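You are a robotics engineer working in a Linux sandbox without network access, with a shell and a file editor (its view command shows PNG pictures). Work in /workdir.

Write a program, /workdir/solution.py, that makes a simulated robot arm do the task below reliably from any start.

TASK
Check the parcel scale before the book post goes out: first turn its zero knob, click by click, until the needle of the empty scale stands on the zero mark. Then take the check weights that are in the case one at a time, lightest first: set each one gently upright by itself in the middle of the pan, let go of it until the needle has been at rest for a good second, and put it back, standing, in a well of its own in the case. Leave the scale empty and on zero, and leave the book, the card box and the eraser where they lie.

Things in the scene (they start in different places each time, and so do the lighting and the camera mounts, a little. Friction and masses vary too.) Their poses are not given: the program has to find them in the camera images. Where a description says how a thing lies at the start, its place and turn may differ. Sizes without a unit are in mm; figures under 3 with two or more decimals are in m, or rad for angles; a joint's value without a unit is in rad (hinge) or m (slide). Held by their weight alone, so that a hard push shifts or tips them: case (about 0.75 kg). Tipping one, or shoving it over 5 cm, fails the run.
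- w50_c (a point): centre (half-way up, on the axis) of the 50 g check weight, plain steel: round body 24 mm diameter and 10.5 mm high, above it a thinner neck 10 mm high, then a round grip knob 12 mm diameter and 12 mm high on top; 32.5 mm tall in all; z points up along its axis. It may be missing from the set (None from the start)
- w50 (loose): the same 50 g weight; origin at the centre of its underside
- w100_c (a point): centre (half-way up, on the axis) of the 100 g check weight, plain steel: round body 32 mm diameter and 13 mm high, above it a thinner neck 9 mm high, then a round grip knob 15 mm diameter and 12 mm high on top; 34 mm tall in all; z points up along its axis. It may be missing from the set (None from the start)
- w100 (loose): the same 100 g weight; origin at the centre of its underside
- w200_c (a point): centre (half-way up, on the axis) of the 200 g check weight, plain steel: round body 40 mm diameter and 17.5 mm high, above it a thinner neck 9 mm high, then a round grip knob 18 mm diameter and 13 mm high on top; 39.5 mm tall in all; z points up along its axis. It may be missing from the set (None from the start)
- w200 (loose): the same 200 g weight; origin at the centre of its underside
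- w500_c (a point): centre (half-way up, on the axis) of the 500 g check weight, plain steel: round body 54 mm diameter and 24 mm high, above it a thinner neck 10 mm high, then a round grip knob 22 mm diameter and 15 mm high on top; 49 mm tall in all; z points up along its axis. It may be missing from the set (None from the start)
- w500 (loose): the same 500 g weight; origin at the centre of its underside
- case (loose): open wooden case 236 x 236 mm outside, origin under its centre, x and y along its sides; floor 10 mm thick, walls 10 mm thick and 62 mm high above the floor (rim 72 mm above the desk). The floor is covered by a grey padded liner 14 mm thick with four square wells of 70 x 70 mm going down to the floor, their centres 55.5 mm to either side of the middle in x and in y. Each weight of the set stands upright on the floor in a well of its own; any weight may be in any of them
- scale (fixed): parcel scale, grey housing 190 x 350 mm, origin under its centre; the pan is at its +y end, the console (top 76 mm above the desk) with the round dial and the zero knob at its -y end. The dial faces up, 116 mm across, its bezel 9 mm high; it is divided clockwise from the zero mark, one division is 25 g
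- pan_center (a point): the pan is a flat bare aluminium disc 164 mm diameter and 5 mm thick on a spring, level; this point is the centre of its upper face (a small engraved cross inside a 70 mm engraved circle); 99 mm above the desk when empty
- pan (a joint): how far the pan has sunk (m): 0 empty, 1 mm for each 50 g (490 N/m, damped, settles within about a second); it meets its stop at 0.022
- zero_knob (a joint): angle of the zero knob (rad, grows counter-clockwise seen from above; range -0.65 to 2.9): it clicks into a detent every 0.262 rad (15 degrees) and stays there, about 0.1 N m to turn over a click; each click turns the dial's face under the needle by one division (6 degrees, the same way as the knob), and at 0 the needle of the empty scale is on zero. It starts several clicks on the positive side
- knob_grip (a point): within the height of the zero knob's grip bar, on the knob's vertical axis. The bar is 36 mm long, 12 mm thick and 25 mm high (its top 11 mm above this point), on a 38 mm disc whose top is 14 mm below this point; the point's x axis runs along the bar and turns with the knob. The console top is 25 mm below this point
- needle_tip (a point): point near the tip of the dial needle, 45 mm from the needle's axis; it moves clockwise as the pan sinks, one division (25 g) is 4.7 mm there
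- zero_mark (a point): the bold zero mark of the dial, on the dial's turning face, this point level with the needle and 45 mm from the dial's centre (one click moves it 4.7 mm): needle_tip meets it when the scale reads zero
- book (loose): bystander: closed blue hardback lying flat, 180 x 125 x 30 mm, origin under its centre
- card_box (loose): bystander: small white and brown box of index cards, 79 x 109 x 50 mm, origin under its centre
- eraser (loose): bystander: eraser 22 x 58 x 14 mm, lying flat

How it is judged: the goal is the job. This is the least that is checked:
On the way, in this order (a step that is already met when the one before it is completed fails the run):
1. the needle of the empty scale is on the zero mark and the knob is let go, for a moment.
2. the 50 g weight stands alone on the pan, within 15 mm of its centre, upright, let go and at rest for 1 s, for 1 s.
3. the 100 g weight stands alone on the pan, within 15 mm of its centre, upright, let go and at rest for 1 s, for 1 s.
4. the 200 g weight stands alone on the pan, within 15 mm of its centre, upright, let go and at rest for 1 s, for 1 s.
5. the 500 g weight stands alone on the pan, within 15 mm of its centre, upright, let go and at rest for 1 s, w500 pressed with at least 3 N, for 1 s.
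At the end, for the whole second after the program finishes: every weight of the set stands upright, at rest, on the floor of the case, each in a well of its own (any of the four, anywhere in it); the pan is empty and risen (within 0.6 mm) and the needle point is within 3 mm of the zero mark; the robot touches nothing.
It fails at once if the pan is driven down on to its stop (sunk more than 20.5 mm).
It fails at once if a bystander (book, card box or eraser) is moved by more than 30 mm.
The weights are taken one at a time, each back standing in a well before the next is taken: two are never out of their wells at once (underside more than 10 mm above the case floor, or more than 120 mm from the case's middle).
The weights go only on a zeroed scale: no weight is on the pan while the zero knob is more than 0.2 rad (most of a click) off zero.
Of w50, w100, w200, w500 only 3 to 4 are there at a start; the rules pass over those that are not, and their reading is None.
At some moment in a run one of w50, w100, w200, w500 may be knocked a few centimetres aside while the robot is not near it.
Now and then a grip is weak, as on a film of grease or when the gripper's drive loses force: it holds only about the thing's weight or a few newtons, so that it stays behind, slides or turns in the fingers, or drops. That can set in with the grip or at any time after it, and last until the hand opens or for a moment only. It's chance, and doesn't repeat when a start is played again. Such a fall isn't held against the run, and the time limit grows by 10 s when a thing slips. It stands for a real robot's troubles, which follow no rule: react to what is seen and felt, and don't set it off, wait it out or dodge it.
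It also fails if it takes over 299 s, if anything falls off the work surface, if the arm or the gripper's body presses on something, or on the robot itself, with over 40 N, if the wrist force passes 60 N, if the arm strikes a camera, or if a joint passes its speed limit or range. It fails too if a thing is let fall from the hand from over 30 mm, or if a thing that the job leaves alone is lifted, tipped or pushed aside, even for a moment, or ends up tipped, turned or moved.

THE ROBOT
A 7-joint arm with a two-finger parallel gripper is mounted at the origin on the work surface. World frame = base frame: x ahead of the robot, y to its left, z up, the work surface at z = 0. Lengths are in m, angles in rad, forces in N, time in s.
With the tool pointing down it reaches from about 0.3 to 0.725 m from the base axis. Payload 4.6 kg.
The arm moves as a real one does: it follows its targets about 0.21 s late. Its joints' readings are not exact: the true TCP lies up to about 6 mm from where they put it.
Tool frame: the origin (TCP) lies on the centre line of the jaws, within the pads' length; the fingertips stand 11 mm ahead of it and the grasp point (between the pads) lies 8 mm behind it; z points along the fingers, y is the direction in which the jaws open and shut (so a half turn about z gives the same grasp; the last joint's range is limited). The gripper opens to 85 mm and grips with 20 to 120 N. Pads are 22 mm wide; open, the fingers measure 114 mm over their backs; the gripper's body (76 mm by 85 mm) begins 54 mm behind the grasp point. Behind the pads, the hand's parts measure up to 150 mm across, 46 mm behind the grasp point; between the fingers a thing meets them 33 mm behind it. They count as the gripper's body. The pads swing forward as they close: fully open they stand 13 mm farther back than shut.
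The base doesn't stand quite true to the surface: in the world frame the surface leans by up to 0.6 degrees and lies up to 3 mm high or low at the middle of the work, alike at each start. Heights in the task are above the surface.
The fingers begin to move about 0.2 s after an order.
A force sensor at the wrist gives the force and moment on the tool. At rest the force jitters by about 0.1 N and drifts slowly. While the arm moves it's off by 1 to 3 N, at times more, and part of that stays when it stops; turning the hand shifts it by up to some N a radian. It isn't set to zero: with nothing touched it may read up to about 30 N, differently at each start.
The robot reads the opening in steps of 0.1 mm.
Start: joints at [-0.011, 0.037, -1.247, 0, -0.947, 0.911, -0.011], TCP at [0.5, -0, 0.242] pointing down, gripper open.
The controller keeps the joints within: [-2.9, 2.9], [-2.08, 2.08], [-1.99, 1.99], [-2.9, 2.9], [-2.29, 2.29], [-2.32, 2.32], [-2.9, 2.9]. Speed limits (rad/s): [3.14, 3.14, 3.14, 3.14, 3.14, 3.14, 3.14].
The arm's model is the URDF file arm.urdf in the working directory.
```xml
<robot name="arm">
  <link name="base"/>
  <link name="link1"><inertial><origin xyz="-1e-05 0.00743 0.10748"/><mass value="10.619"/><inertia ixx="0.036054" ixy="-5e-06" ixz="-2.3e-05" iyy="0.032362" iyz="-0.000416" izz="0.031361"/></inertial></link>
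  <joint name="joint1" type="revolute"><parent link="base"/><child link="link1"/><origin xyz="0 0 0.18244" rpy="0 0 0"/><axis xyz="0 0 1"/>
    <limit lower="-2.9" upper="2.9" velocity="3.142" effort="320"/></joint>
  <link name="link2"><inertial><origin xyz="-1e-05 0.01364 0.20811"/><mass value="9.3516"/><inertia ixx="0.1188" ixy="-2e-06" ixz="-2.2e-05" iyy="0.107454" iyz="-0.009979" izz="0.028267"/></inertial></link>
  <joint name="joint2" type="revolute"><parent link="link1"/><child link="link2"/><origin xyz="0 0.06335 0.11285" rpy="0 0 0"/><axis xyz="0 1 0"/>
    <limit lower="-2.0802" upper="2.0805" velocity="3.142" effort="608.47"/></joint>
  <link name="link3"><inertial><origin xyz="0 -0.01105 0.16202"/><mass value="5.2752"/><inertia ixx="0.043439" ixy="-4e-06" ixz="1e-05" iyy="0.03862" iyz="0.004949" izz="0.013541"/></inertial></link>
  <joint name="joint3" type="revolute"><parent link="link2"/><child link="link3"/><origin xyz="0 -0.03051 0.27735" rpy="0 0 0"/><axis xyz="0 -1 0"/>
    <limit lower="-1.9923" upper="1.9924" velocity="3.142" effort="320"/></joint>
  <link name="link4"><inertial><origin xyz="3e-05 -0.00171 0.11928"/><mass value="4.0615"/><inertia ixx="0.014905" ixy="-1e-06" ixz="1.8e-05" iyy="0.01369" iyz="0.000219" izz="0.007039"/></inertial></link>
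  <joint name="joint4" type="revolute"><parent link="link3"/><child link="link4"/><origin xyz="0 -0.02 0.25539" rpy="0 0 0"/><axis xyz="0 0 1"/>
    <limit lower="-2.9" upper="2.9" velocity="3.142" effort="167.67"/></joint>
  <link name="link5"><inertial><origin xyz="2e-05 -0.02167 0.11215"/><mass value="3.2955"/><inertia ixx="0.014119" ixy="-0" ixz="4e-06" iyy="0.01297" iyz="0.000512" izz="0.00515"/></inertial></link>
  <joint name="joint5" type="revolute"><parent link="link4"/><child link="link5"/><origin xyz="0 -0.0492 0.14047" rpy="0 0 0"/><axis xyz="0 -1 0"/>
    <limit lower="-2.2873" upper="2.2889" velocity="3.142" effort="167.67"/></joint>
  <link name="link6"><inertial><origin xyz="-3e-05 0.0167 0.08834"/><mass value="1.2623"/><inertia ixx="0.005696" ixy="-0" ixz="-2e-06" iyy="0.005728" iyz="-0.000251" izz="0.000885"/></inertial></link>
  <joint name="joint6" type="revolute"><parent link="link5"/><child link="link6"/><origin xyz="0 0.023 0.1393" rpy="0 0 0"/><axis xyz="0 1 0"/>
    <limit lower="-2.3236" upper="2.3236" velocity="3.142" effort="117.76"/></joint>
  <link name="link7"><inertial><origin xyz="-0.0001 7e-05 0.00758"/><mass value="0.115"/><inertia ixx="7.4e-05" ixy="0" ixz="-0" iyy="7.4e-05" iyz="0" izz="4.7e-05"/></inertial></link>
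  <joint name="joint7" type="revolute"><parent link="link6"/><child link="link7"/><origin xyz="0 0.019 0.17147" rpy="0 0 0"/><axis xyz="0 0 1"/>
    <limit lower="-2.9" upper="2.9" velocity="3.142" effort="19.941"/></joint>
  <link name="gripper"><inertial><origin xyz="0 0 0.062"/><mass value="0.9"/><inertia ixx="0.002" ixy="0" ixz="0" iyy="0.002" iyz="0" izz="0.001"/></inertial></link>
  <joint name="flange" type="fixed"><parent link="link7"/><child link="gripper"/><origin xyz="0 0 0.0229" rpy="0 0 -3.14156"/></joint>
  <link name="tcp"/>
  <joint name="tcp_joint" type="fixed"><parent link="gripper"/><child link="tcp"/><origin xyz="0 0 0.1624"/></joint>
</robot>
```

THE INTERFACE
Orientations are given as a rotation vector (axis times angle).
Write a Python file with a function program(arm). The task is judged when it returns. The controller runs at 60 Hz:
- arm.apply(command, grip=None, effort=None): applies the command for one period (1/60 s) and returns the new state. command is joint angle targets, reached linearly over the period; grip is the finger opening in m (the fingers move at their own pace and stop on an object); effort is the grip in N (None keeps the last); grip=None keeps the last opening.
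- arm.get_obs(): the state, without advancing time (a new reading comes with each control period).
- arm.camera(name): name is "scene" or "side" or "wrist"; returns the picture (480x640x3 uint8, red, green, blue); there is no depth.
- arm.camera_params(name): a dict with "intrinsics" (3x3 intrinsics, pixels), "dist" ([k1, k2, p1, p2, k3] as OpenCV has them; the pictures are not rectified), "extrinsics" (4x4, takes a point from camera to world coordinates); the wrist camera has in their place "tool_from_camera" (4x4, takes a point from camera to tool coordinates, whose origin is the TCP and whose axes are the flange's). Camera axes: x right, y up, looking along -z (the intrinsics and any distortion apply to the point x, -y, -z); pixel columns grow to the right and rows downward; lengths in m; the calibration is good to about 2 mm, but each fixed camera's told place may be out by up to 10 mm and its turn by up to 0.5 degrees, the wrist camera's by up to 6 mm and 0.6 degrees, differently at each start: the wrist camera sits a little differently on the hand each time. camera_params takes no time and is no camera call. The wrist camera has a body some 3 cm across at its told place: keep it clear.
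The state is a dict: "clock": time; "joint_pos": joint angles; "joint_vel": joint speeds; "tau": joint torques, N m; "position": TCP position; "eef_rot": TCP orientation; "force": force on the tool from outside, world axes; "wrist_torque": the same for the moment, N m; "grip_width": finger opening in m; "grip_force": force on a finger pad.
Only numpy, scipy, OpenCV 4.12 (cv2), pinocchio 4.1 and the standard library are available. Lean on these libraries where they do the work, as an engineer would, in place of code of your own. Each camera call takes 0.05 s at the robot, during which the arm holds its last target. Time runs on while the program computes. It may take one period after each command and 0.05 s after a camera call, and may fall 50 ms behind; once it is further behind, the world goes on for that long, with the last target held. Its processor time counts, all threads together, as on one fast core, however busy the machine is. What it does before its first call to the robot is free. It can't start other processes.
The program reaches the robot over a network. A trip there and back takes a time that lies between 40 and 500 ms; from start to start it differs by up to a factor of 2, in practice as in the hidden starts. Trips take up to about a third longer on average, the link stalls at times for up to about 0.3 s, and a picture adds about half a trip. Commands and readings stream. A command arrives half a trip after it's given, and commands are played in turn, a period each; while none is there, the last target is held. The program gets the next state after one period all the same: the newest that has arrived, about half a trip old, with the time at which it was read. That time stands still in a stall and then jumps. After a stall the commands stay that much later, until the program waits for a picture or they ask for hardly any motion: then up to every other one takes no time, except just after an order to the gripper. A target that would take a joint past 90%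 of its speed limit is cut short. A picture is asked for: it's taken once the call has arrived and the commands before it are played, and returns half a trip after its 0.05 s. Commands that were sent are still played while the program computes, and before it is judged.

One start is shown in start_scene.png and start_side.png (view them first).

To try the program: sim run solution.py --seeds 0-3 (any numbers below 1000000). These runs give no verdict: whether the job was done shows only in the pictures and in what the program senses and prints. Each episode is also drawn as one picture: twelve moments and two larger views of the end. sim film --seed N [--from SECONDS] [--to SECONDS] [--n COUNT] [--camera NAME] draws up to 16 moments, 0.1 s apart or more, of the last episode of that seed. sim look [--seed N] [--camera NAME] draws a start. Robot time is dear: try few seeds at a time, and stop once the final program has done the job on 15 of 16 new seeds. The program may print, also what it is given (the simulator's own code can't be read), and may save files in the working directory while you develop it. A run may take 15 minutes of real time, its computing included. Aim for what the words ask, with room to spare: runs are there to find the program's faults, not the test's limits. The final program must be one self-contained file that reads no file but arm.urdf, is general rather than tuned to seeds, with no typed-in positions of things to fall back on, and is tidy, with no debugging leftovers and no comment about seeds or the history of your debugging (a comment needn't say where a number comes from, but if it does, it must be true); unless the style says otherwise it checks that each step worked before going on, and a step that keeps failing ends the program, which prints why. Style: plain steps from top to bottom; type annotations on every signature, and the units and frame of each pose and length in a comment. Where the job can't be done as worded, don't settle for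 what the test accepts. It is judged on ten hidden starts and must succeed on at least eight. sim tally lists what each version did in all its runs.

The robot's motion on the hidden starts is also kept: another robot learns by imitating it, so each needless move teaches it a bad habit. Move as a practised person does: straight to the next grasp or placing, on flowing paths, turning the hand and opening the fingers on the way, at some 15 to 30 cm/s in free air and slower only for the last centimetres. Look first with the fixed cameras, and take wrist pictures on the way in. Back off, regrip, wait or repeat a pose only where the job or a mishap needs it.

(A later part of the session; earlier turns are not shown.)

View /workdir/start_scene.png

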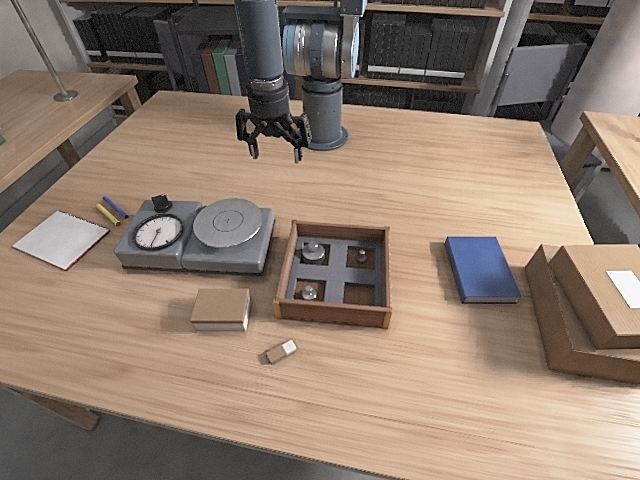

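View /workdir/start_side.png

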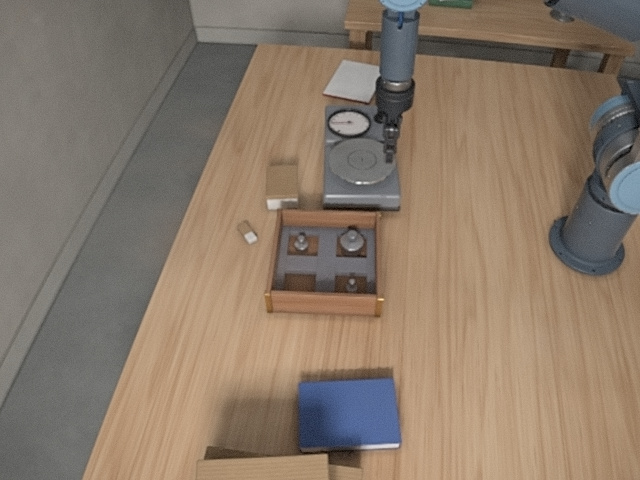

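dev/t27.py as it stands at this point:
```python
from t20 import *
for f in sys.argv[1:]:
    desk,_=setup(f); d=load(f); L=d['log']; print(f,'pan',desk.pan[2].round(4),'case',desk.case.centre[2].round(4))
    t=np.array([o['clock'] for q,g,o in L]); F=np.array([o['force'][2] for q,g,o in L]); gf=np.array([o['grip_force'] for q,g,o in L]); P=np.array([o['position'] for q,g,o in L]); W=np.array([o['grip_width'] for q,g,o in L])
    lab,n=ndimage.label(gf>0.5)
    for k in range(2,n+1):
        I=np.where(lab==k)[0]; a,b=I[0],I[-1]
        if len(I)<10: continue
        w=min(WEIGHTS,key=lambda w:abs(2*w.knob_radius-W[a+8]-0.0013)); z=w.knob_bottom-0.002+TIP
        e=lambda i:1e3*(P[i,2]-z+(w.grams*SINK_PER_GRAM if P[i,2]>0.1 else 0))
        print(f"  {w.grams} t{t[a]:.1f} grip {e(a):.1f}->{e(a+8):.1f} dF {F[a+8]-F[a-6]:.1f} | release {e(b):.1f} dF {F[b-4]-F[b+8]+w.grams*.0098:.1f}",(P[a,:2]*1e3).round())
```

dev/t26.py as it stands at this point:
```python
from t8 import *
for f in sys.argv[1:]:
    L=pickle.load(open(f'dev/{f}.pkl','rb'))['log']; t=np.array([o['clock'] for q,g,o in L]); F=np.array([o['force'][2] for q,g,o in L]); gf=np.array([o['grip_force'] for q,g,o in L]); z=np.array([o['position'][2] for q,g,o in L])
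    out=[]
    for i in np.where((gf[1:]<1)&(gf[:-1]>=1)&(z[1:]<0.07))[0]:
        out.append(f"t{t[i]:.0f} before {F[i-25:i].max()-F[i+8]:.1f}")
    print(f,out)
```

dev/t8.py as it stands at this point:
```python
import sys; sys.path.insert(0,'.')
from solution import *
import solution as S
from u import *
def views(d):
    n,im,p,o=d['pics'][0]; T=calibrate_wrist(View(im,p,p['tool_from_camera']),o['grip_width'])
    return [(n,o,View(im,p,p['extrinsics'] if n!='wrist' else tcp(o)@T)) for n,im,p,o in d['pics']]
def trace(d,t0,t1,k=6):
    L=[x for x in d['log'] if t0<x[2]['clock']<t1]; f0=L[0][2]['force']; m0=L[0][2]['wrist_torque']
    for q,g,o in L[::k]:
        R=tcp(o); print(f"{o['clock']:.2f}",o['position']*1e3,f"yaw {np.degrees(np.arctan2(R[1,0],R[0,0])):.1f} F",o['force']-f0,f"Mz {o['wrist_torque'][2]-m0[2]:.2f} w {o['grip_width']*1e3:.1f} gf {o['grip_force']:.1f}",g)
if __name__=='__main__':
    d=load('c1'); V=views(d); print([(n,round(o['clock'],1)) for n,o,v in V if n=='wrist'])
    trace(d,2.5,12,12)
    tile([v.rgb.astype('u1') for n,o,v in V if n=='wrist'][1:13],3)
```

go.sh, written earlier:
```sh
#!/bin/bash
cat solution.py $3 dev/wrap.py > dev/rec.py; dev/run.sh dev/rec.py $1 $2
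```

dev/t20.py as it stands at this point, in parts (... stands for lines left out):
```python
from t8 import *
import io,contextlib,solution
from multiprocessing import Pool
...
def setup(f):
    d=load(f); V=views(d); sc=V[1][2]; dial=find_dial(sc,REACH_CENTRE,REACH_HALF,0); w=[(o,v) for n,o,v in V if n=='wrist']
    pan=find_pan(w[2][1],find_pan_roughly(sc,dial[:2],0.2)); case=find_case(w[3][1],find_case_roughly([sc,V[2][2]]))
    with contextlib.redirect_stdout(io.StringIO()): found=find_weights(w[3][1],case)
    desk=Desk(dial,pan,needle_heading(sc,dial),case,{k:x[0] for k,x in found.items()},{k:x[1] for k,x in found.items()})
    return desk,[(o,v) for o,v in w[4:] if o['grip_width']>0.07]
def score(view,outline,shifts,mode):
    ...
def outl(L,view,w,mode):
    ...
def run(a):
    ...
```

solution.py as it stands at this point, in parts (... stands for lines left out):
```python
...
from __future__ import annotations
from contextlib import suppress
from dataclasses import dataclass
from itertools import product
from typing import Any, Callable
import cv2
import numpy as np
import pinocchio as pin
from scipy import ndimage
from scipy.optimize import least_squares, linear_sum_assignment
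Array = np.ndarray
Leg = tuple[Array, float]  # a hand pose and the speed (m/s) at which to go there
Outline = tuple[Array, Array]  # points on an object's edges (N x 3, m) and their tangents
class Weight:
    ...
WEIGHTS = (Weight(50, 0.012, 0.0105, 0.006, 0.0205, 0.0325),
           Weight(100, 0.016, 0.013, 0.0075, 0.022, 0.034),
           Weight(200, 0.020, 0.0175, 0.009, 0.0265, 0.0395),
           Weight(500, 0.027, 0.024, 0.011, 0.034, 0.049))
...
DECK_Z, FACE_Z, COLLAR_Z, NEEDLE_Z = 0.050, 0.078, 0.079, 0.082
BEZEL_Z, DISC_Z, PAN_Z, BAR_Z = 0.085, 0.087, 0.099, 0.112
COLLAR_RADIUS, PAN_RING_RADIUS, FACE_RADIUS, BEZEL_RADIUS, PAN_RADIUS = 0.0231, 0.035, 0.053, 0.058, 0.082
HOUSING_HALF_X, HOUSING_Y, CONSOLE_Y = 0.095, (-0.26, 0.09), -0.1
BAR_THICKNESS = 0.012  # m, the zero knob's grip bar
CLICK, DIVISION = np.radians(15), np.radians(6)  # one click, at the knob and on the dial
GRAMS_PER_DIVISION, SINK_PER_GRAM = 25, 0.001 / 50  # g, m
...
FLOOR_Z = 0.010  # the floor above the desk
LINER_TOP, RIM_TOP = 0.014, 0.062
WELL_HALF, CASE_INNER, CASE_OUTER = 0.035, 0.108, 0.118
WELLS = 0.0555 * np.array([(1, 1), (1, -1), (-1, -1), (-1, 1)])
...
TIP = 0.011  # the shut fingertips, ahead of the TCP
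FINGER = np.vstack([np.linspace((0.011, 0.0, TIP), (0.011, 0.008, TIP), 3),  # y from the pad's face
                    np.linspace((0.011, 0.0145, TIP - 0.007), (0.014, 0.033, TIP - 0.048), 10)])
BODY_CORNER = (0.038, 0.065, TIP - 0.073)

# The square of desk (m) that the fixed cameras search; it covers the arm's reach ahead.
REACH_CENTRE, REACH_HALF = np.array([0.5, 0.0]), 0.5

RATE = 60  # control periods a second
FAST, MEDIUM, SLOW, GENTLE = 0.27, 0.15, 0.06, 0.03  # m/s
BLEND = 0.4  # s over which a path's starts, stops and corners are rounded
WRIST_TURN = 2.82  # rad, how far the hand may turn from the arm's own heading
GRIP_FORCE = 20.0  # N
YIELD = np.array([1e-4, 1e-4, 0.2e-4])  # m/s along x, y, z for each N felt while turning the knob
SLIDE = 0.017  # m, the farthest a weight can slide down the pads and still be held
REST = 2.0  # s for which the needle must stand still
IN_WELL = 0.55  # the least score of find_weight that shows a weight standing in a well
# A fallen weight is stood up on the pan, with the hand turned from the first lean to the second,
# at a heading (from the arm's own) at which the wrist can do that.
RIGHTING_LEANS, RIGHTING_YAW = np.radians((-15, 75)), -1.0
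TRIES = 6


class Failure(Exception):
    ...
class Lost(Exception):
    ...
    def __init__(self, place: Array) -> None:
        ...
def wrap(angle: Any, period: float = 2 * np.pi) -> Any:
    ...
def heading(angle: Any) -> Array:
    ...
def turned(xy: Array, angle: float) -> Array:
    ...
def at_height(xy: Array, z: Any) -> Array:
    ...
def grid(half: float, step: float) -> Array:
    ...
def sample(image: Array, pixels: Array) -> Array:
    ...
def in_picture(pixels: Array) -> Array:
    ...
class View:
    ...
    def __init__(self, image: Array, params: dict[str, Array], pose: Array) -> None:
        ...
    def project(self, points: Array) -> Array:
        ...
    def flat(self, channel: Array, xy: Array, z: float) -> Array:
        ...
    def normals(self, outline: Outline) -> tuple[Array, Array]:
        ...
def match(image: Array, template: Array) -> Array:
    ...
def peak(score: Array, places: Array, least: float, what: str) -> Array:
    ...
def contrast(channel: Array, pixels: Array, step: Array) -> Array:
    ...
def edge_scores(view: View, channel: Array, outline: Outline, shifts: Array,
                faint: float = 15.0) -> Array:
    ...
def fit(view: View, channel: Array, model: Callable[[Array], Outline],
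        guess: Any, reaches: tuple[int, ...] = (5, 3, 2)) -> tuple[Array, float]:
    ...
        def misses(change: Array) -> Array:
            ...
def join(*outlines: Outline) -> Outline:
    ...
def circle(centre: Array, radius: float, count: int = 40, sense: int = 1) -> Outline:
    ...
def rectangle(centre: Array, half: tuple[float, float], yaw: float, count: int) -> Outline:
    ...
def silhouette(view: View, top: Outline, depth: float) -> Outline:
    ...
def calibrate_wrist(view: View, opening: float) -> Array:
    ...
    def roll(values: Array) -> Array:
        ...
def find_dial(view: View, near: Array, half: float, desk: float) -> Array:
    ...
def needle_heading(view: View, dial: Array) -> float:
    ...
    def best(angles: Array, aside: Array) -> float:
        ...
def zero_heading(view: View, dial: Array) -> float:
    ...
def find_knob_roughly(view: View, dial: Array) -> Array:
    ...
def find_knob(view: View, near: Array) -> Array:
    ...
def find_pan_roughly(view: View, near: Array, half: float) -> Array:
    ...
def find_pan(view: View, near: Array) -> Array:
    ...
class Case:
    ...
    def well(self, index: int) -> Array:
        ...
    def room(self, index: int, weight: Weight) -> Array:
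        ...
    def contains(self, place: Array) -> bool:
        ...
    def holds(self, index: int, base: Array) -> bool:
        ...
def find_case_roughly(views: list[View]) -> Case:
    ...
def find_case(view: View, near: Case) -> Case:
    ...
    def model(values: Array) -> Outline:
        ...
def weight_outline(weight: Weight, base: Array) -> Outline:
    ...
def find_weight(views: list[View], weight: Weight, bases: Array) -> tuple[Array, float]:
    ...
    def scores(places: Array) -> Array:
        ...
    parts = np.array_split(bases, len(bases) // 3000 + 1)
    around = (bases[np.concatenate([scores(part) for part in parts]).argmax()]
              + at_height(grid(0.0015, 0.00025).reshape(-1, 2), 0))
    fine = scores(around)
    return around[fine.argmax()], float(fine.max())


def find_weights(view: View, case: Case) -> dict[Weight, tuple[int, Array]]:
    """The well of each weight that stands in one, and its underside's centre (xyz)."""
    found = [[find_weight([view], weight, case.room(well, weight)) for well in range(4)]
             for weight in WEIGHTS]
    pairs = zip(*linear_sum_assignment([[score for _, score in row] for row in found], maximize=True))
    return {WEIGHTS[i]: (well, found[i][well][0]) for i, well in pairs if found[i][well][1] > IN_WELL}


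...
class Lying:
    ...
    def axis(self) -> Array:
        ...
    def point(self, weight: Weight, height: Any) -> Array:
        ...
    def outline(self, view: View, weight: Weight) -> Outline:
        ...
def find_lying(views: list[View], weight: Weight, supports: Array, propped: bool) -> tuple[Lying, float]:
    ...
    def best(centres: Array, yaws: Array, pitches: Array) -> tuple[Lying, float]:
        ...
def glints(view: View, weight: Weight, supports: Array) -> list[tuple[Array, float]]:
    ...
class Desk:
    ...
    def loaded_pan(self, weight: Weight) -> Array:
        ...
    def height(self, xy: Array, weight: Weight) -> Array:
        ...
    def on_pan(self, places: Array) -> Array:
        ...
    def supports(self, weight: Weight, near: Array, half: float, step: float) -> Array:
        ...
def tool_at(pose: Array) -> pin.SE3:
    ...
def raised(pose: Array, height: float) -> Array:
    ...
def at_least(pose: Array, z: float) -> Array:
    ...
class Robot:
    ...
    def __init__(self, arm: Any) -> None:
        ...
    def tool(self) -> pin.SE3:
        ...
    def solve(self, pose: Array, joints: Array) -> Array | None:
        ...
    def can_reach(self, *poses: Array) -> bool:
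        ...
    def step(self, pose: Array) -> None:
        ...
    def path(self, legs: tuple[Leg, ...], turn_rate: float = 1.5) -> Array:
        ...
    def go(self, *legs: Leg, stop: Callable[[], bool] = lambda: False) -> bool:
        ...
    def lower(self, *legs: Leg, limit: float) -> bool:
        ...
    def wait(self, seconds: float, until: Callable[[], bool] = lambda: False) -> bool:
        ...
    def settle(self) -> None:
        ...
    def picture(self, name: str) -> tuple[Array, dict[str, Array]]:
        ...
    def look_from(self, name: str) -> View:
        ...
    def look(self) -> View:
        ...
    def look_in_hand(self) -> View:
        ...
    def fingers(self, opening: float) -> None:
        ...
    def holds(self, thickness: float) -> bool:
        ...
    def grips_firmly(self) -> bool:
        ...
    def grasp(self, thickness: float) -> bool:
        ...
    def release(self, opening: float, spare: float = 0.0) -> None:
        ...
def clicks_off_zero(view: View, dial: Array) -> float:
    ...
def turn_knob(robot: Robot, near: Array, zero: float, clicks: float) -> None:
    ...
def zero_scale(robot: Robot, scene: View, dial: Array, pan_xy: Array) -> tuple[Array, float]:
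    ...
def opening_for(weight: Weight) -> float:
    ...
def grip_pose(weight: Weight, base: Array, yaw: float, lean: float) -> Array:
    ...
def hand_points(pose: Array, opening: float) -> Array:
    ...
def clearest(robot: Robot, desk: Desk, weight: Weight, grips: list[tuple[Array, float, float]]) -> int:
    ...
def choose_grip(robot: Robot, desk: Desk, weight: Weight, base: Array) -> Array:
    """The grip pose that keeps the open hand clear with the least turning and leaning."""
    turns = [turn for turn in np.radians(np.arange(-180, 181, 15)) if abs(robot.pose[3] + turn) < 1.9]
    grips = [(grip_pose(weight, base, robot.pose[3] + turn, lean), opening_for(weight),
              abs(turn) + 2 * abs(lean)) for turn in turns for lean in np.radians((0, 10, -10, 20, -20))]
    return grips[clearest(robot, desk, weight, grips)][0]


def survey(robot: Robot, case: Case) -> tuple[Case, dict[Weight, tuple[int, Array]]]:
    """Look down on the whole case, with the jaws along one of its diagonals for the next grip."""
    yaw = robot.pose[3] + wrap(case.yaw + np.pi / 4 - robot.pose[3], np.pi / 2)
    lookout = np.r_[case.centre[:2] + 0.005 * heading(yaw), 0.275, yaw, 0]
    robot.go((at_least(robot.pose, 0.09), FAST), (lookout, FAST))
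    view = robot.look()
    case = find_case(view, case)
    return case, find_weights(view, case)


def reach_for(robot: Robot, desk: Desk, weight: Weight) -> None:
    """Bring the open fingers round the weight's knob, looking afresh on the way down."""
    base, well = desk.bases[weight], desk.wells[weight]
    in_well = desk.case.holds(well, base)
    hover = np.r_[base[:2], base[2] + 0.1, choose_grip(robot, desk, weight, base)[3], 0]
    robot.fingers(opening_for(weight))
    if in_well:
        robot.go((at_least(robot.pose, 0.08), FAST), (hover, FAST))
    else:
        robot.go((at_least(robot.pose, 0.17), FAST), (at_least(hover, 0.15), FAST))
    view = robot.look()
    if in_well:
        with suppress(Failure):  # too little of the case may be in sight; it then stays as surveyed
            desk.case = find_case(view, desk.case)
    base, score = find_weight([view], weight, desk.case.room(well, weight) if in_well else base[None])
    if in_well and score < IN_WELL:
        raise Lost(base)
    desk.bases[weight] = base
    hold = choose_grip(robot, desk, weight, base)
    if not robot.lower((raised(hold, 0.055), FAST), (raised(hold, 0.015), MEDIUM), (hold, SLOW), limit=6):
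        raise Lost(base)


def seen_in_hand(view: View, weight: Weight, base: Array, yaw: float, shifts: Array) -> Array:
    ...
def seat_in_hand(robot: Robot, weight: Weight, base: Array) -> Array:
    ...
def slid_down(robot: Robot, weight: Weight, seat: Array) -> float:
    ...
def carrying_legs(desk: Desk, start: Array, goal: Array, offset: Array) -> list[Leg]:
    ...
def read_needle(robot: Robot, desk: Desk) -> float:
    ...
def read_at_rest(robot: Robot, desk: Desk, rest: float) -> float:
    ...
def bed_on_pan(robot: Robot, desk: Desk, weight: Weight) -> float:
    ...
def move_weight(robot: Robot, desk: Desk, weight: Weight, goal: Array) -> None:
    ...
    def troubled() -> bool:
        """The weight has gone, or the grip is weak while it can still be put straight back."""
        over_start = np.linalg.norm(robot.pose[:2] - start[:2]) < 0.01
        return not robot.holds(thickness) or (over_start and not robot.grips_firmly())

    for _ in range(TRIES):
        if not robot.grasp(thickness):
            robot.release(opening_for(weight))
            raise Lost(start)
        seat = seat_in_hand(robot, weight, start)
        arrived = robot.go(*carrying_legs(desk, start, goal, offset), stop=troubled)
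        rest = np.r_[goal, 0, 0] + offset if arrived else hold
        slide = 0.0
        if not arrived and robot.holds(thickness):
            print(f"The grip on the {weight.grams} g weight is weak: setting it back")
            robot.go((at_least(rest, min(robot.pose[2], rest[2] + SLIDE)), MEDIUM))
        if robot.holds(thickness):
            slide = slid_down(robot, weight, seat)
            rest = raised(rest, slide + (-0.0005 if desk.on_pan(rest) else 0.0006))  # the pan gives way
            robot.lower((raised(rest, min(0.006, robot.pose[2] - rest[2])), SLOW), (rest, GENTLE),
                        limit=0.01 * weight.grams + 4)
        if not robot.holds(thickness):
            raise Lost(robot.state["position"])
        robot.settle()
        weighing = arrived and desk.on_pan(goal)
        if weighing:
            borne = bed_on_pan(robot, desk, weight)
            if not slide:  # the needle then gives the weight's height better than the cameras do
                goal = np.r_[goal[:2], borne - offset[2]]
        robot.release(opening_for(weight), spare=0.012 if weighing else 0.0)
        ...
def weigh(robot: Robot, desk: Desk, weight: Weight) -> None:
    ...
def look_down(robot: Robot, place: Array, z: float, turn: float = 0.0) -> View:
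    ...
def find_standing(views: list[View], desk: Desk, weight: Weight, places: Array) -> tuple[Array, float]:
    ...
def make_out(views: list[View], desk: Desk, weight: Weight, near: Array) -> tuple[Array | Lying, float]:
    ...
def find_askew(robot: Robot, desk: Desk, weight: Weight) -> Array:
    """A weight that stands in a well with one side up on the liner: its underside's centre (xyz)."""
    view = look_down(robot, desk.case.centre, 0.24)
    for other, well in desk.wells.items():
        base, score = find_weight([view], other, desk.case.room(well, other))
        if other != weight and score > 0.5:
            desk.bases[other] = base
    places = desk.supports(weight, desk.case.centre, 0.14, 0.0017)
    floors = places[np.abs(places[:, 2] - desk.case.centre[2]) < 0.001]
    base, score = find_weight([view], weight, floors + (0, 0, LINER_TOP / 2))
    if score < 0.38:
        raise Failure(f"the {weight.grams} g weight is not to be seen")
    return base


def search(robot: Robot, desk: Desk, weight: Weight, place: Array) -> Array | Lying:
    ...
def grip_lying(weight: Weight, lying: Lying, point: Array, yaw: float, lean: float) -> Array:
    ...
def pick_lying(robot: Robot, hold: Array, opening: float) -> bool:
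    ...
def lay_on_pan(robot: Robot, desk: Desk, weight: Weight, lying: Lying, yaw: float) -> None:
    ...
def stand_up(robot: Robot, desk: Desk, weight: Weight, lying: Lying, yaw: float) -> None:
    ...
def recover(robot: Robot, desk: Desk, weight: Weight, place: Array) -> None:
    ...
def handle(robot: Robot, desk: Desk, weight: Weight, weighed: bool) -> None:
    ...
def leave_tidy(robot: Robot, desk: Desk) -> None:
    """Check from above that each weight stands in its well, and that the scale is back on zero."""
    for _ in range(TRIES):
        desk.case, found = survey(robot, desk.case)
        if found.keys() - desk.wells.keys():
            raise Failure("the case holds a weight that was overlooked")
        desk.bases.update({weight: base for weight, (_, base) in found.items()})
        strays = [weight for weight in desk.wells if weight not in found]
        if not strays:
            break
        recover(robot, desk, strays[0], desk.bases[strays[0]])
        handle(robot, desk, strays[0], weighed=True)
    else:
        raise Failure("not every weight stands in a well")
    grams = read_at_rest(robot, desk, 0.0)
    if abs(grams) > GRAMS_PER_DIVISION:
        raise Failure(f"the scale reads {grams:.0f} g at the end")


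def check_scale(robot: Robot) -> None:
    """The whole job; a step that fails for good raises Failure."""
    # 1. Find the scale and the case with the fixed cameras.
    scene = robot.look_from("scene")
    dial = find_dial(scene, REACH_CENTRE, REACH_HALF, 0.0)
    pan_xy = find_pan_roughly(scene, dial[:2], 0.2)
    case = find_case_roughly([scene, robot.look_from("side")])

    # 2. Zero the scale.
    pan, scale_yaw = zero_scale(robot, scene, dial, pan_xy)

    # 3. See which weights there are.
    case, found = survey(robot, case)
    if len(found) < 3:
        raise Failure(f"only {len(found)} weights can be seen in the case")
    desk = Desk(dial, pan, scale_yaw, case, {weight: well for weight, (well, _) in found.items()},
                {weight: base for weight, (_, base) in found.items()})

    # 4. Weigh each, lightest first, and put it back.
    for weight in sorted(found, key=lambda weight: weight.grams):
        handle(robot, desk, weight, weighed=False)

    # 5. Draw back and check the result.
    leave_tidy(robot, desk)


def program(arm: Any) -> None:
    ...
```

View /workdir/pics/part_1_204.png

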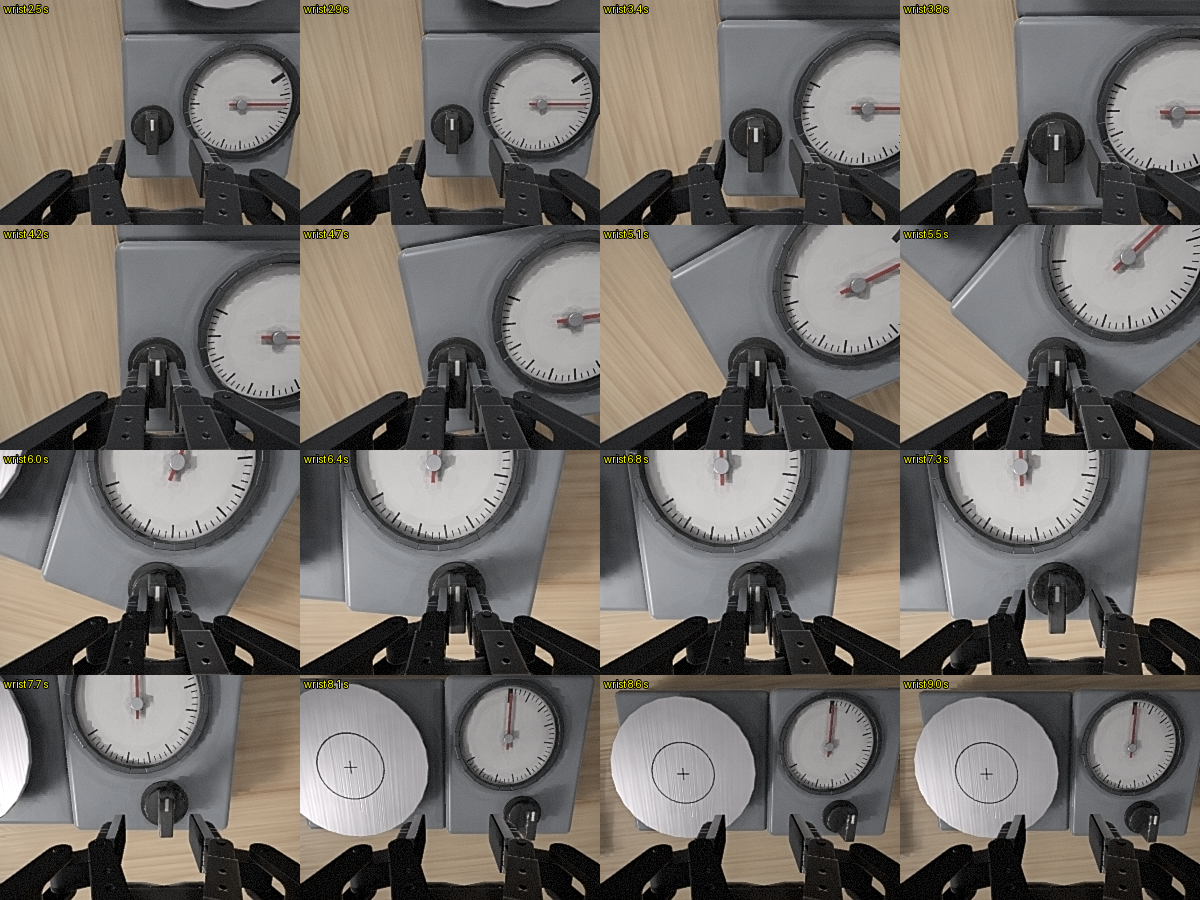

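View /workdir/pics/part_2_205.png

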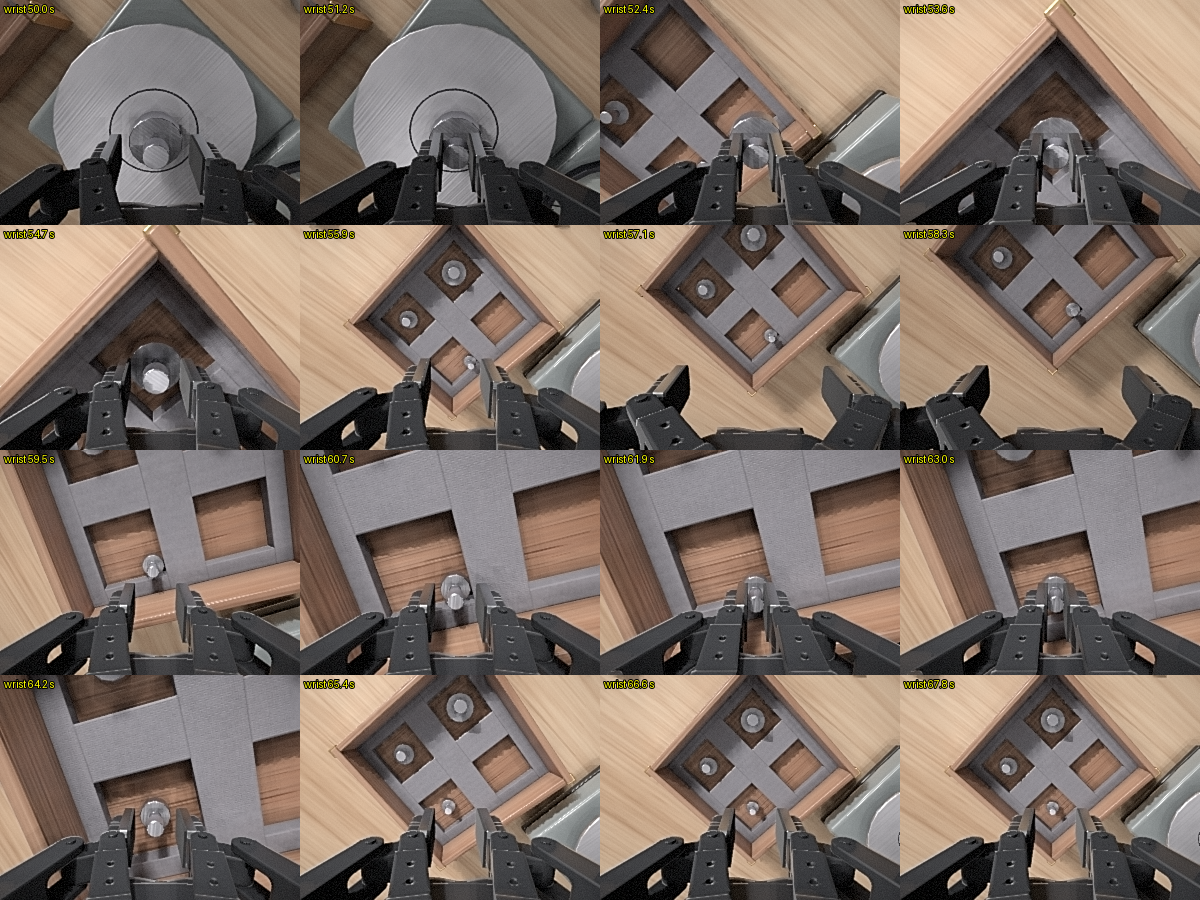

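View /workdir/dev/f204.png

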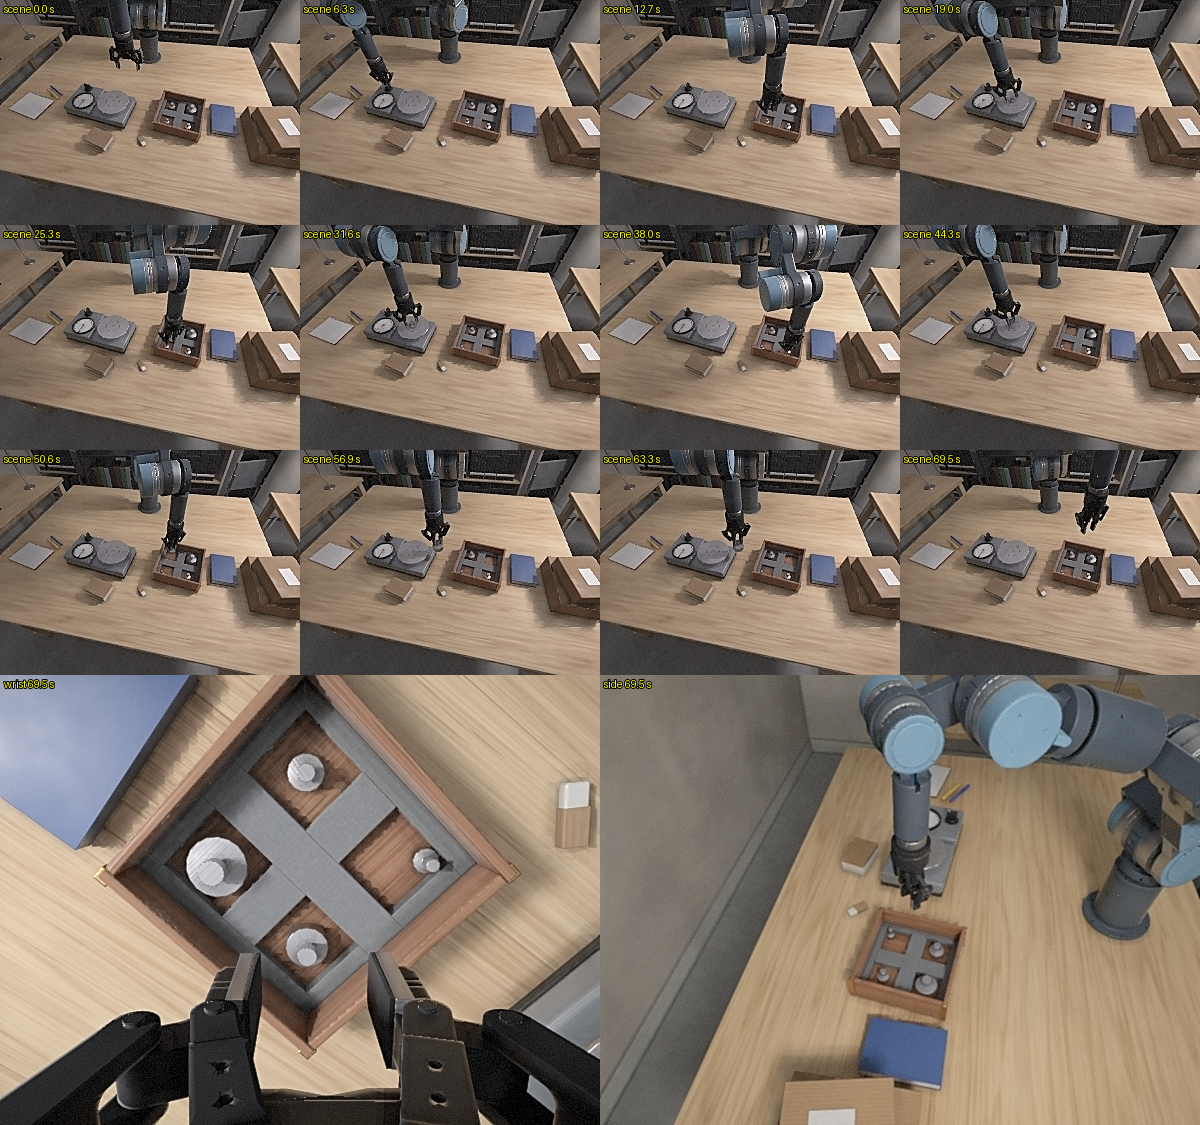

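```bash
cd /workdir && cat > dev/t28.py <<'EOF'
from t20 import *
V=views(load('p204')); W=[(o,v) for n,o,v in V if n=='wrist']
tile([W[3][1].rgb.astype('u1'),W[-1][1].rgb.astype('u1')],2)
for f in ['p204','o41','o43','o44','n42','k38']:
    d=load(f); n,im,p,o=d['pics'][0]; T=calibrate_wrist(View(im,p,p['tool_from_camera']),o['grip_width']); out=[]
    for z,off in ((.275,.005),(.275,-.01),(.29,-.005),(.29,-.012),(.3,-.008)):
        pose=np.array([off,0,z,0,0.]); v=View(im,p,tool_at(pose).homogeneous@T)
        far=v.project(np.array([[.0785+.032+.012,0,.02],[.0785+.032+.006,0,.043]]))[:,1].min(); near=v.project(np.array([[-.0785-.012,-.03,.02],[-.0785-.006,-.03,.043]]))[:,1].max()
        tip=v.project(tool_at(pose).act(np.array([.011,.02,.009])))[1]
        out.append(f"{z},{off}: top {far:.0f} near {tip-near:.0f}")
    print(f,' | '.join(out))
EOF
python3 dev/t28.py
```

View /workdir/dev/a.png

```text
p204 0.275,0.005: top 32 near -14 | 0.275,-0.01: top 10 near 4 | 0.29,-0.005: top 21 near 5 | 0.29,-0.012: top 11 near 13 | 0.3,-0.008: top 19 near 13
o41 0.275,0.005: top 25 near -16 | 0.275,-0.01: top 3 near 2 | 0.29,-0.005: top 14 near 3 | 0.29,-0.012: top 4 near 11 | 0.3,-0.008: top 12 near 11
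o43 0.275,0.005: top 24 near -21 | 0.275,-0.01: top 2 near -3 | 0.29,-0.005: top 13 near -2 | 0.29,-0.012: top 3 near 6 | 0.3,-0.008: top 11 near 6
o44 0.275,0.005: top 31 near -9 | 0.275,-0.01: top 9 near 9 | 0.29,-0.005: top 19 near 10 | 0.29,-0.012: top 9 near 18 | 0.3,-0.008: top 17 near 18
n42 0.275,0.005: top 31 near -12 | 0.275,-0.01: top 10 near 6 | 0.29,-0.005: top 20 near 7 | 0.29,-0.012: top 10 near 15 | 0.3,-0.008: top 18 near 15
k38 0.275,0.005: top 34 near -6 | 0.275,-0.01: top 13 near 11 | 0.29,-0.005: top 23 near 13 | 0.29,-0.012: top 13 near 21 | 0.3,-0.008: top 21 near 21
```

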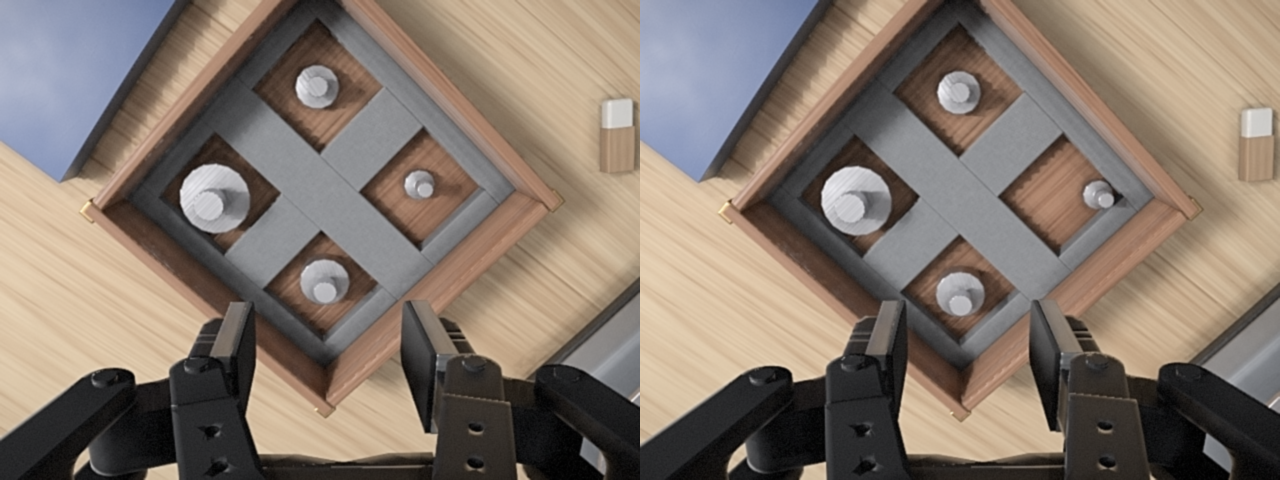

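```bash
cd /workdir && cat > dev/p9.py <<'EOF'
s=open('solution.py').read()
def rep(a,b):
    global s
    assert s.count(a)==1,(s.count(a),a)
    s=s.replace(a,b)
rep("FAST, MEDIUM, SLOW, GENTLE = 0.27, 0.15, 0.06, 0.03  # m/s","FAST, MEDIUM, SLOW, GENTLE, CREEP = 0.27, 0.15, 0.06, 0.03, 0.007  # m/s")
rep("case.centre[:2] + 0.005 * heading(yaw), 0.275, yaw, 0]","case.centre[:2] - 0.007 * heading(yaw), 0.3, yaw, 0]")
rep("IN_WELL = 0.55  # the least score of find_weight that shows a weight standing in a well","PRESENT, STANDING = 0.47, 0.55  # scores of find_weight: a weight is in the well; it plainly stands")
rep("def find_weights(view: View, case: Case) ->","def find_weights(view: View, case: Case, least: float) ->")
rep('"""The well of each weight that stands in one, and its underside\'s centre (xyz)."""','"""The well of each weight that scores over `least` in one, and its underside\'s centre (xyz)."""')
rep("found[i][well][1] > IN_WELL}","found[i][well][1] > least}")
rep("score < IN_WELL:","score < PRESENT:")
rep("if other != weight and score > 0.5:","if other != weight and score > PRESENT:")
rep("def survey(robot: Robot, case: Case) ->","def survey(robot: Robot, case: Case, least: float) ->")
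rep("return case, find_weights(view, case)","return case, find_weights(view, case, least)")
rep("survey(robot, desk.case)","survey(robot, desk.case, STANDING)")
rep("case, found = survey(robot, case)","case, found = survey(robot, case, PRESENT)")
rep("""        recover(robot, desk, strays[0], desk.bases[strays[0]])
        handle(""","""        recover(robot, desk, strays[0], desk.bases[strays[0]])
        if len(strays) == 1 and desk.case.holds(desk.wells[strays[0]], desk.bases[strays[0]]):
            break
        handle(""")
rep("""            rest = raised(rest, slide + (-0.0005 if desk.on_pan(rest) else 0.0006))  # the pan gives way
            robot.lower((raised(rest, min(0.006, robot.pose[2] - rest[2])), SLOW), (rest, GENTLE),
""","""            # The pan gives way; anything else is met so slowly that the lagging arm can stop in time.
            gap, speed = (-0.0005, GENTLE) if desk.on_pan(rest) else (0.0006, CREEP)
            rest = raised(rest, slide + gap)
            robot.lower((raised(rest, min(0.007, robot.pose[2] - rest[2])), SLOW), (rest, speed),
""")
rep("""            if not slide:  # the needle then gives the weight's height better than the cameras do
                goal = np.r_[goal[:2], borne - offset[2]]
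""","""            if not slide:  # the needle corrects the pan's height, by no more than sight may be out
                goal = np.r_[goal[:2], min(borne - offset[2], goal[2] + 0.002)]
""")
open('solution.py','w').write(s)
EOF
python3 dev/p9.py; cat > dev/hook4.py <<'EOF'

_fw=find_weights
def find_weights(view,case,least):
    print('DBG',np.array([[find_weight([view],w,case.room(k,w))[1] for k in range(4)] for w in WEIGHTS]).round(2).tolist())
    return _fw(view,case,least)
_sd=slid_down
def slid_down(robot,weight,seat):
    # pretend that an unseen slide has happened: aim too low in the well
    if robot.pose[2]<0.1: return -{50:0.003,100:0.005,200:0.007,500:0.004}[weight.grams]
    return _sd(robot,weight,seat)
EOF
sed -i 's/find_weights(w\[3\]\[1\],case)/find_weights(w[3][1],case,0.47)/' dev/t20.py; dev/go.sh 204,205 q dev/hook4.py; python3 dev/t27.py q204 q205; python3 dev/t26.py q204 q205
```

```text
seed 204: ran (71.81 s, 1.68 s of it while the program computed)
  peaks (forces smoothed over 0.04 s; joint_speed as a share of its limit): {'wrist_N': 34.48, 'joint_speed': 0.59}
  printed:
    Turning the zero knob by 6.0 clicks
    DBG [[0.43, 0.97, 0.45, 0.37], [0.96, 0.41, 0.53, 0.34], [0.45, 0.27, 1.04, 0.42], [0.32, 0.33, 0.38, 0.96]]
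    The 50 g weight reads about 52 g
    The 100 g weight reads about 96 g
    The 200 g weight reads about 197 g
    The 500 g weight reads about 501 g
    DBG [[0.46, 0.76, 0.47, 0.37], [0.97, 0.35, 0.51, 0.35], [0.47, 0.28, 1.03, 0.4], [0.33, 0.26, 0.37, 0.97]]
    Done: the scale is empty and on zero, and the weights are back in the case
seed 205: ran (57.38 s, 1.48 s of it while the program computed)
  peaks (forces smoothed over 0.04 s; joint_speed as a share of its limit): {'wrist_N': 47.19, 'joint_speed': 0.49}
  printed:
    Turning the zero knob by 5.0 clicks
    DBG [[0.48, 0.2, 0.9, 0.61], [0.54, 0.19, 0.4, 1.08], [1.05, 0.21, 0.26, 0.49], [0.36, 0.29, 0.44, 0.37]]
    The 50 g weight reads about 46 g
    The 100 g weight reads about 93 g
    The 200 g weight reads about 197 g
    DBG [[0.41, 0.23, 0.58, 0.62], [0.52, 0.19, 0.24, 1.11], [1.08, 0.21, 0.23, 0.5], [0.36, 0.26, 0.26, 0.34]]
    Done: the scale is empty and on zero, and the weights are back in the case
seed 204 drawn, picture: /workdir/pics/film_105_204.png
seed 205 drawn, picture: /workdir/pics/film_105_205.png
2 run
q204 pan 0.1023 case 0.0115
  50 t14.7 grip 12.1->12.1 dF 6.6 | release 101.6 dF 1.0 [614. 213.]
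  50 t21.7 grip 101.6->101.6 dF 0.1 | release 11.0 dF 18.8 [588. -81.]
  100 t28.4 grip 11.6->11.6 dF 7.7 | release 101.7 dF 1.2 [627. 320.]
  100 t35.6 grip 101.6->101.6 dF 0.2 | release 10.8 dF 16.3 [588. -81.]
  200 t42.6 grip 12.4->12.4 dF 11.5 | release 101.8 dF 2.8 [508. 227.]
  200 t49.7 grip 101.5->101.5 dF 0.1 | release 9.9 dF 31.4 [588. -81.]
  500 t56.1 grip 12.1->12.0 dF 11.7 | release 101.8 dF 5.8 [516. 336.]
  500 t63.3 grip 101.5->101.5 dF 0.2 | release 9.7 dF 25.0 [588. -81.]
q205 pan 0.1017 case 0.0125
  50 t14.1 grip 11.7->11.6 dF 6.2 | release 101.2 dF 1.8 [420. 100.]
  50 t20.9 grip 101.0->101.0 dF -0.1 | release 8.9 dF 28.5 [ 568. -121.]
  100 t28.2 grip 11.9->11.8 dF 9.0 | release 101.2 dF 2.1 [428. 205.]
  100 t35.1 grip 101.0->101.0 dF 0.2 | release 8.6 dF 32.4 [ 568. -121.]
  200 t42.2 grip 11.0->11.0 dF 10.1 | release 101.2 dF 2.2 [546. 198.]
  200 t49.1 grip 101.1->101.1 dF 0.3 | release 9.9 dF 30.4 [ 568. -121.]
q204 ['t25 before 18.5', 't40 before 15.3', 't53 before 34.5', 't67 before 20.1']
q205 ['t25 before 43.4', 't39 before 44.7', 't53 before 47.6']
```

```bash
cd /workdir && cat > dev/t29.py <<'EOF'
from t8 import *
m=pin.buildModelFromUrdf('arm.urdf'); D=m.createData(); fid=m.getFrameId('tcp')
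def tr(f,t0,t1,k=3):
    L=[x for x in pickle.load(open(f'dev/{f}.pkl','rb'))['log'] if t0<x[2]['clock']<t1]; F0=L[0][2]['force'][2]
    for q,g,o in L[::k]:
        pin.framesForwardKinematics(m,D,q); print(f"{o['clock']:.2f} cmd {D.oMf[fid].translation[2]*1e3:.1f} z {o['position'][2]*1e3:.1f} F {o['force'][2]-F0:.1f} gf {o['grip_force']:.1f} w {o['grip_width']*1e3:.1f} {g}")
    print()
if __name__=='__main__': tr('q205',51.2,53.2); tr('q205',23.5,25.2)
EOF
python3 dev/t29.py
```

```text
51.23 cmd 63.4 z 141.4 F 0.0 gf 21.9 w 16.7 0.0
51.27 cmd 62.5 z 133.4 F -0.2 gf 21.9 w 16.7 0.0
51.32 cmd 62.3 z 125.5 F -0.0 gf 21.9 w 16.7 0.0
51.38 cmd 62.3 z 113.6 F -1.1 gf 21.9 w 16.7 0.0
51.42 cmd 62.2 z 105.0 F -0.7 gf 21.9 w 16.7 0.0
51.48 cmd 61.6 z 93.7 F -2.1 gf 21.9 w 16.7 0.0
51.52 cmd 60.5 z 86.6 F -1.7 gf 21.9 w 16.7 0.0
51.57 cmd 58.6 z 79.4 F -1.6 gf 21.9 w 16.7 0.0
51.62 cmd 56.0 z 73.2 F -1.6 gf 21.9 w 16.7 0.0
51.67 cmd 53.1 z 69.5 F -1.3 gf 21.9 w 16.7 0.0
51.73 cmd 50.4 z 67.0 F -1.2 gf 21.9 w 16.7 0.0
51.77 cmd 48.1 z 65.4 F -1.3 gf 21.9 w 16.7 0.0
51.82 cmd 46.5 z 64.3 F -1.7 gf 21.9 w 16.7 0.0
51.88 cmd 45.5 z 62.8 F -0.7 gf 21.9 w 16.7 0.0
51.92 cmd 45.0 z 61.3 F -0.7 gf 21.9 w 16.7 0.0
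51.98 cmd 44.6 z 59.3 F -0.5 gf 21.9 w 16.7 0.0
52.02 cmd 44.3 z 57.4 F -0.9 gf 21.9 w 16.7 0.0
52.07 cmd 43.9 z 54.9 F -1.3 gf 21.9 w 16.7 0.0
52.12 cmd 43.6 z 52.1 F -1.1 gf 21.9 w 16.7 0.0
52.17 cmd 43.2 z 50.1 F -1.1 gf 21.9 w 16.7 0.0
52.23 cmd 42.9 z 48.4 F -1.1 gf 21.9 w 16.7 0.0
52.27 cmd 42.5 z 47.3 F -0.6 gf 21.9 w 16.7 0.0
52.33 cmd 42.2 z 46.2 F -1.3 gf 21.9 w 16.7 0.0
52.38 cmd 41.8 z 45.5 F 9.5 gf 22.8 w 16.7 0.0
52.42 cmd 43.3 z 45.4 F 19.2 gf 23.4 w 16.7 0.0
52.47 cmd 45.5 z 45.4 F 25.3 gf 23.9 w 16.7 0.0
52.52 cmd 45.5 z 45.3 F 32.4 gf 24.4 w 16.7 0.034
52.58 cmd 45.5 z 45.2 F 39.9 gf 25.0 w 16.7 0.034
52.62 cmd 45.5 z 45.2 F 45.1 gf 25.4 w 16.7 0.034
52.67 cmd 45.5 z 45.1 F 48.8 gf 25.6 w 16.7 0.034
52.72 cmd 45.5 z 45.2 F 46.1 gf 25.5 w 16.7 0.034
52.77 cmd 45.5 z 45.2 F 38.8 gf 24.9 w 16.7 0.034
52.83 cmd 45.5 z 45.3 F 29.6 gf 24.2 w 16.7 0.034
52.87 cmd 45.5 z 45.4 F 24.1 gf 23.8 w 16.7 0.034
52.92 cmd 45.5 z 45.3 F 1.1 gf 0.0 w 20.3 0.034
52.92 cmd 45.5 z 45.3 F 1.1 gf 0.0 w 20.3 0.034
52.92 cmd 45.5 z 45.3 F 1.1 gf 0.0 w 20.3 0.034
52.92 cmd 45.5 z 45.3 F 1.1 gf 0.0 w 20.3 0.034
53.12 cmd 45.6 z 45.3 F 1.2 gf 0.0 w 34.0 0.034
53.16 cmd 46.1 z 45.3 F 1.1 gf 0.0 w 34.0 0.034

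23.51 cmd 43.5 z 55.8 F 0.0 gf 21.0 w 10.6 0.0
23.56 cmd 42.7 z 55.6 F 0.2 gf 21.0 w 10.6 0.0
23.61 cmd 42.2 z 55.2 F 0.3 gf 21.0 w 10.6 0.0
23.66 cmd 41.9 z 54.4 F 0.6 gf 21.0 w 10.6 0.0
23.70 cmd 41.5 z 53.3 F 0.4 gf 21.0 w 10.6 0.0
23.74 cmd 41.2 z 52.0 F 0.2 gf 21.0 w 10.6 0.0
23.81 cmd 40.8 z 49.4 F 0.1 gf 21.0 w 10.6 0.0
23.86 cmd 40.5 z 47.5 F -0.1 gf 21.0 w 10.6 0.0
23.90 cmd 40.1 z 46.2 F 0.3 gf 21.0 w 10.6 0.0
23.96 cmd 39.8 z 44.6 F -0.1 gf 21.0 w 10.6 0.0
24.01 cmd 39.4 z 43.7 F 0.1 gf 21.0 w 10.6 0.0
24.06 cmd 39.1 z 43.0 F -0.0 gf 21.0 w 10.6 0.0
24.11 cmd 38.7 z 42.4 F 0.1 gf 21.0 w 10.6 0.0
24.16 cmd 38.4 z 41.9 F 0.3 gf 21.0 w 10.6 0.0
24.21 cmd 38.0 z 41.5 F 0.2 gf 21.0 w 10.6 0.0
24.26 cmd 37.7 z 41.0 F 0.1 gf 21.0 w 10.6 0.0
24.31 cmd 37.3 z 40.7 F -0.2 gf 21.0 w 10.6 0.0
24.36 cmd 37.0 z 40.3 F -0.0 gf 21.0 w 10.6 0.0
24.40 cmd 36.7 z 40.0 F -0.1 gf 21.0 w 10.6 0.0
24.46 cmd 36.5 z 39.6 F 0.1 gf 21.0 w 10.6 0.0
24.51 cmd 36.3 z 39.2 F -0.0 gf 21.0 w 10.6 0.0
24.56 cmd 36.3 z 38.8 F 0.0 gf 21.0 w 10.6 0.0
24.60 cmd 36.3 z 38.6 F 8.0 gf 21.6 w 10.6 0.0
24.66 cmd 37.7 z 38.4 F 18.7 gf 22.3 w 10.6 0.0
24.71 cmd 38.6 z 38.3 F 26.6 gf 22.9 w 10.6 0.028
24.76 cmd 38.6 z 38.3 F 33.9 gf 23.4 w 10.6 0.028
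24.81 cmd 38.6 z 38.2 F 40.1 gf 23.9 w 10.6 0.028
24.86 cmd 38.6 z 38.1 F 43.4 gf 24.1 w 10.6 0.028
24.91 cmd 38.6 z 38.1 F 42.3 gf 24.0 w 10.6 0.028
24.96 cmd 38.6 z 38.2 F 39.8 gf 23.9 w 10.6 0.028
25.01 cmd 38.6 z 38.3 F 32.5 gf 23.3 w 10.6 0.028
25.05 cmd 38.6 z 38.3 F 26.3 gf 22.9 w 10.6 0.028
25.10 cmd 38.6 z 38.4 F 2.8 gf 0.9 w 12.1 0.028
25.15 cmd 38.6 z 38.2 F 0.6 gf 0.0 w 18.9 0.028
```

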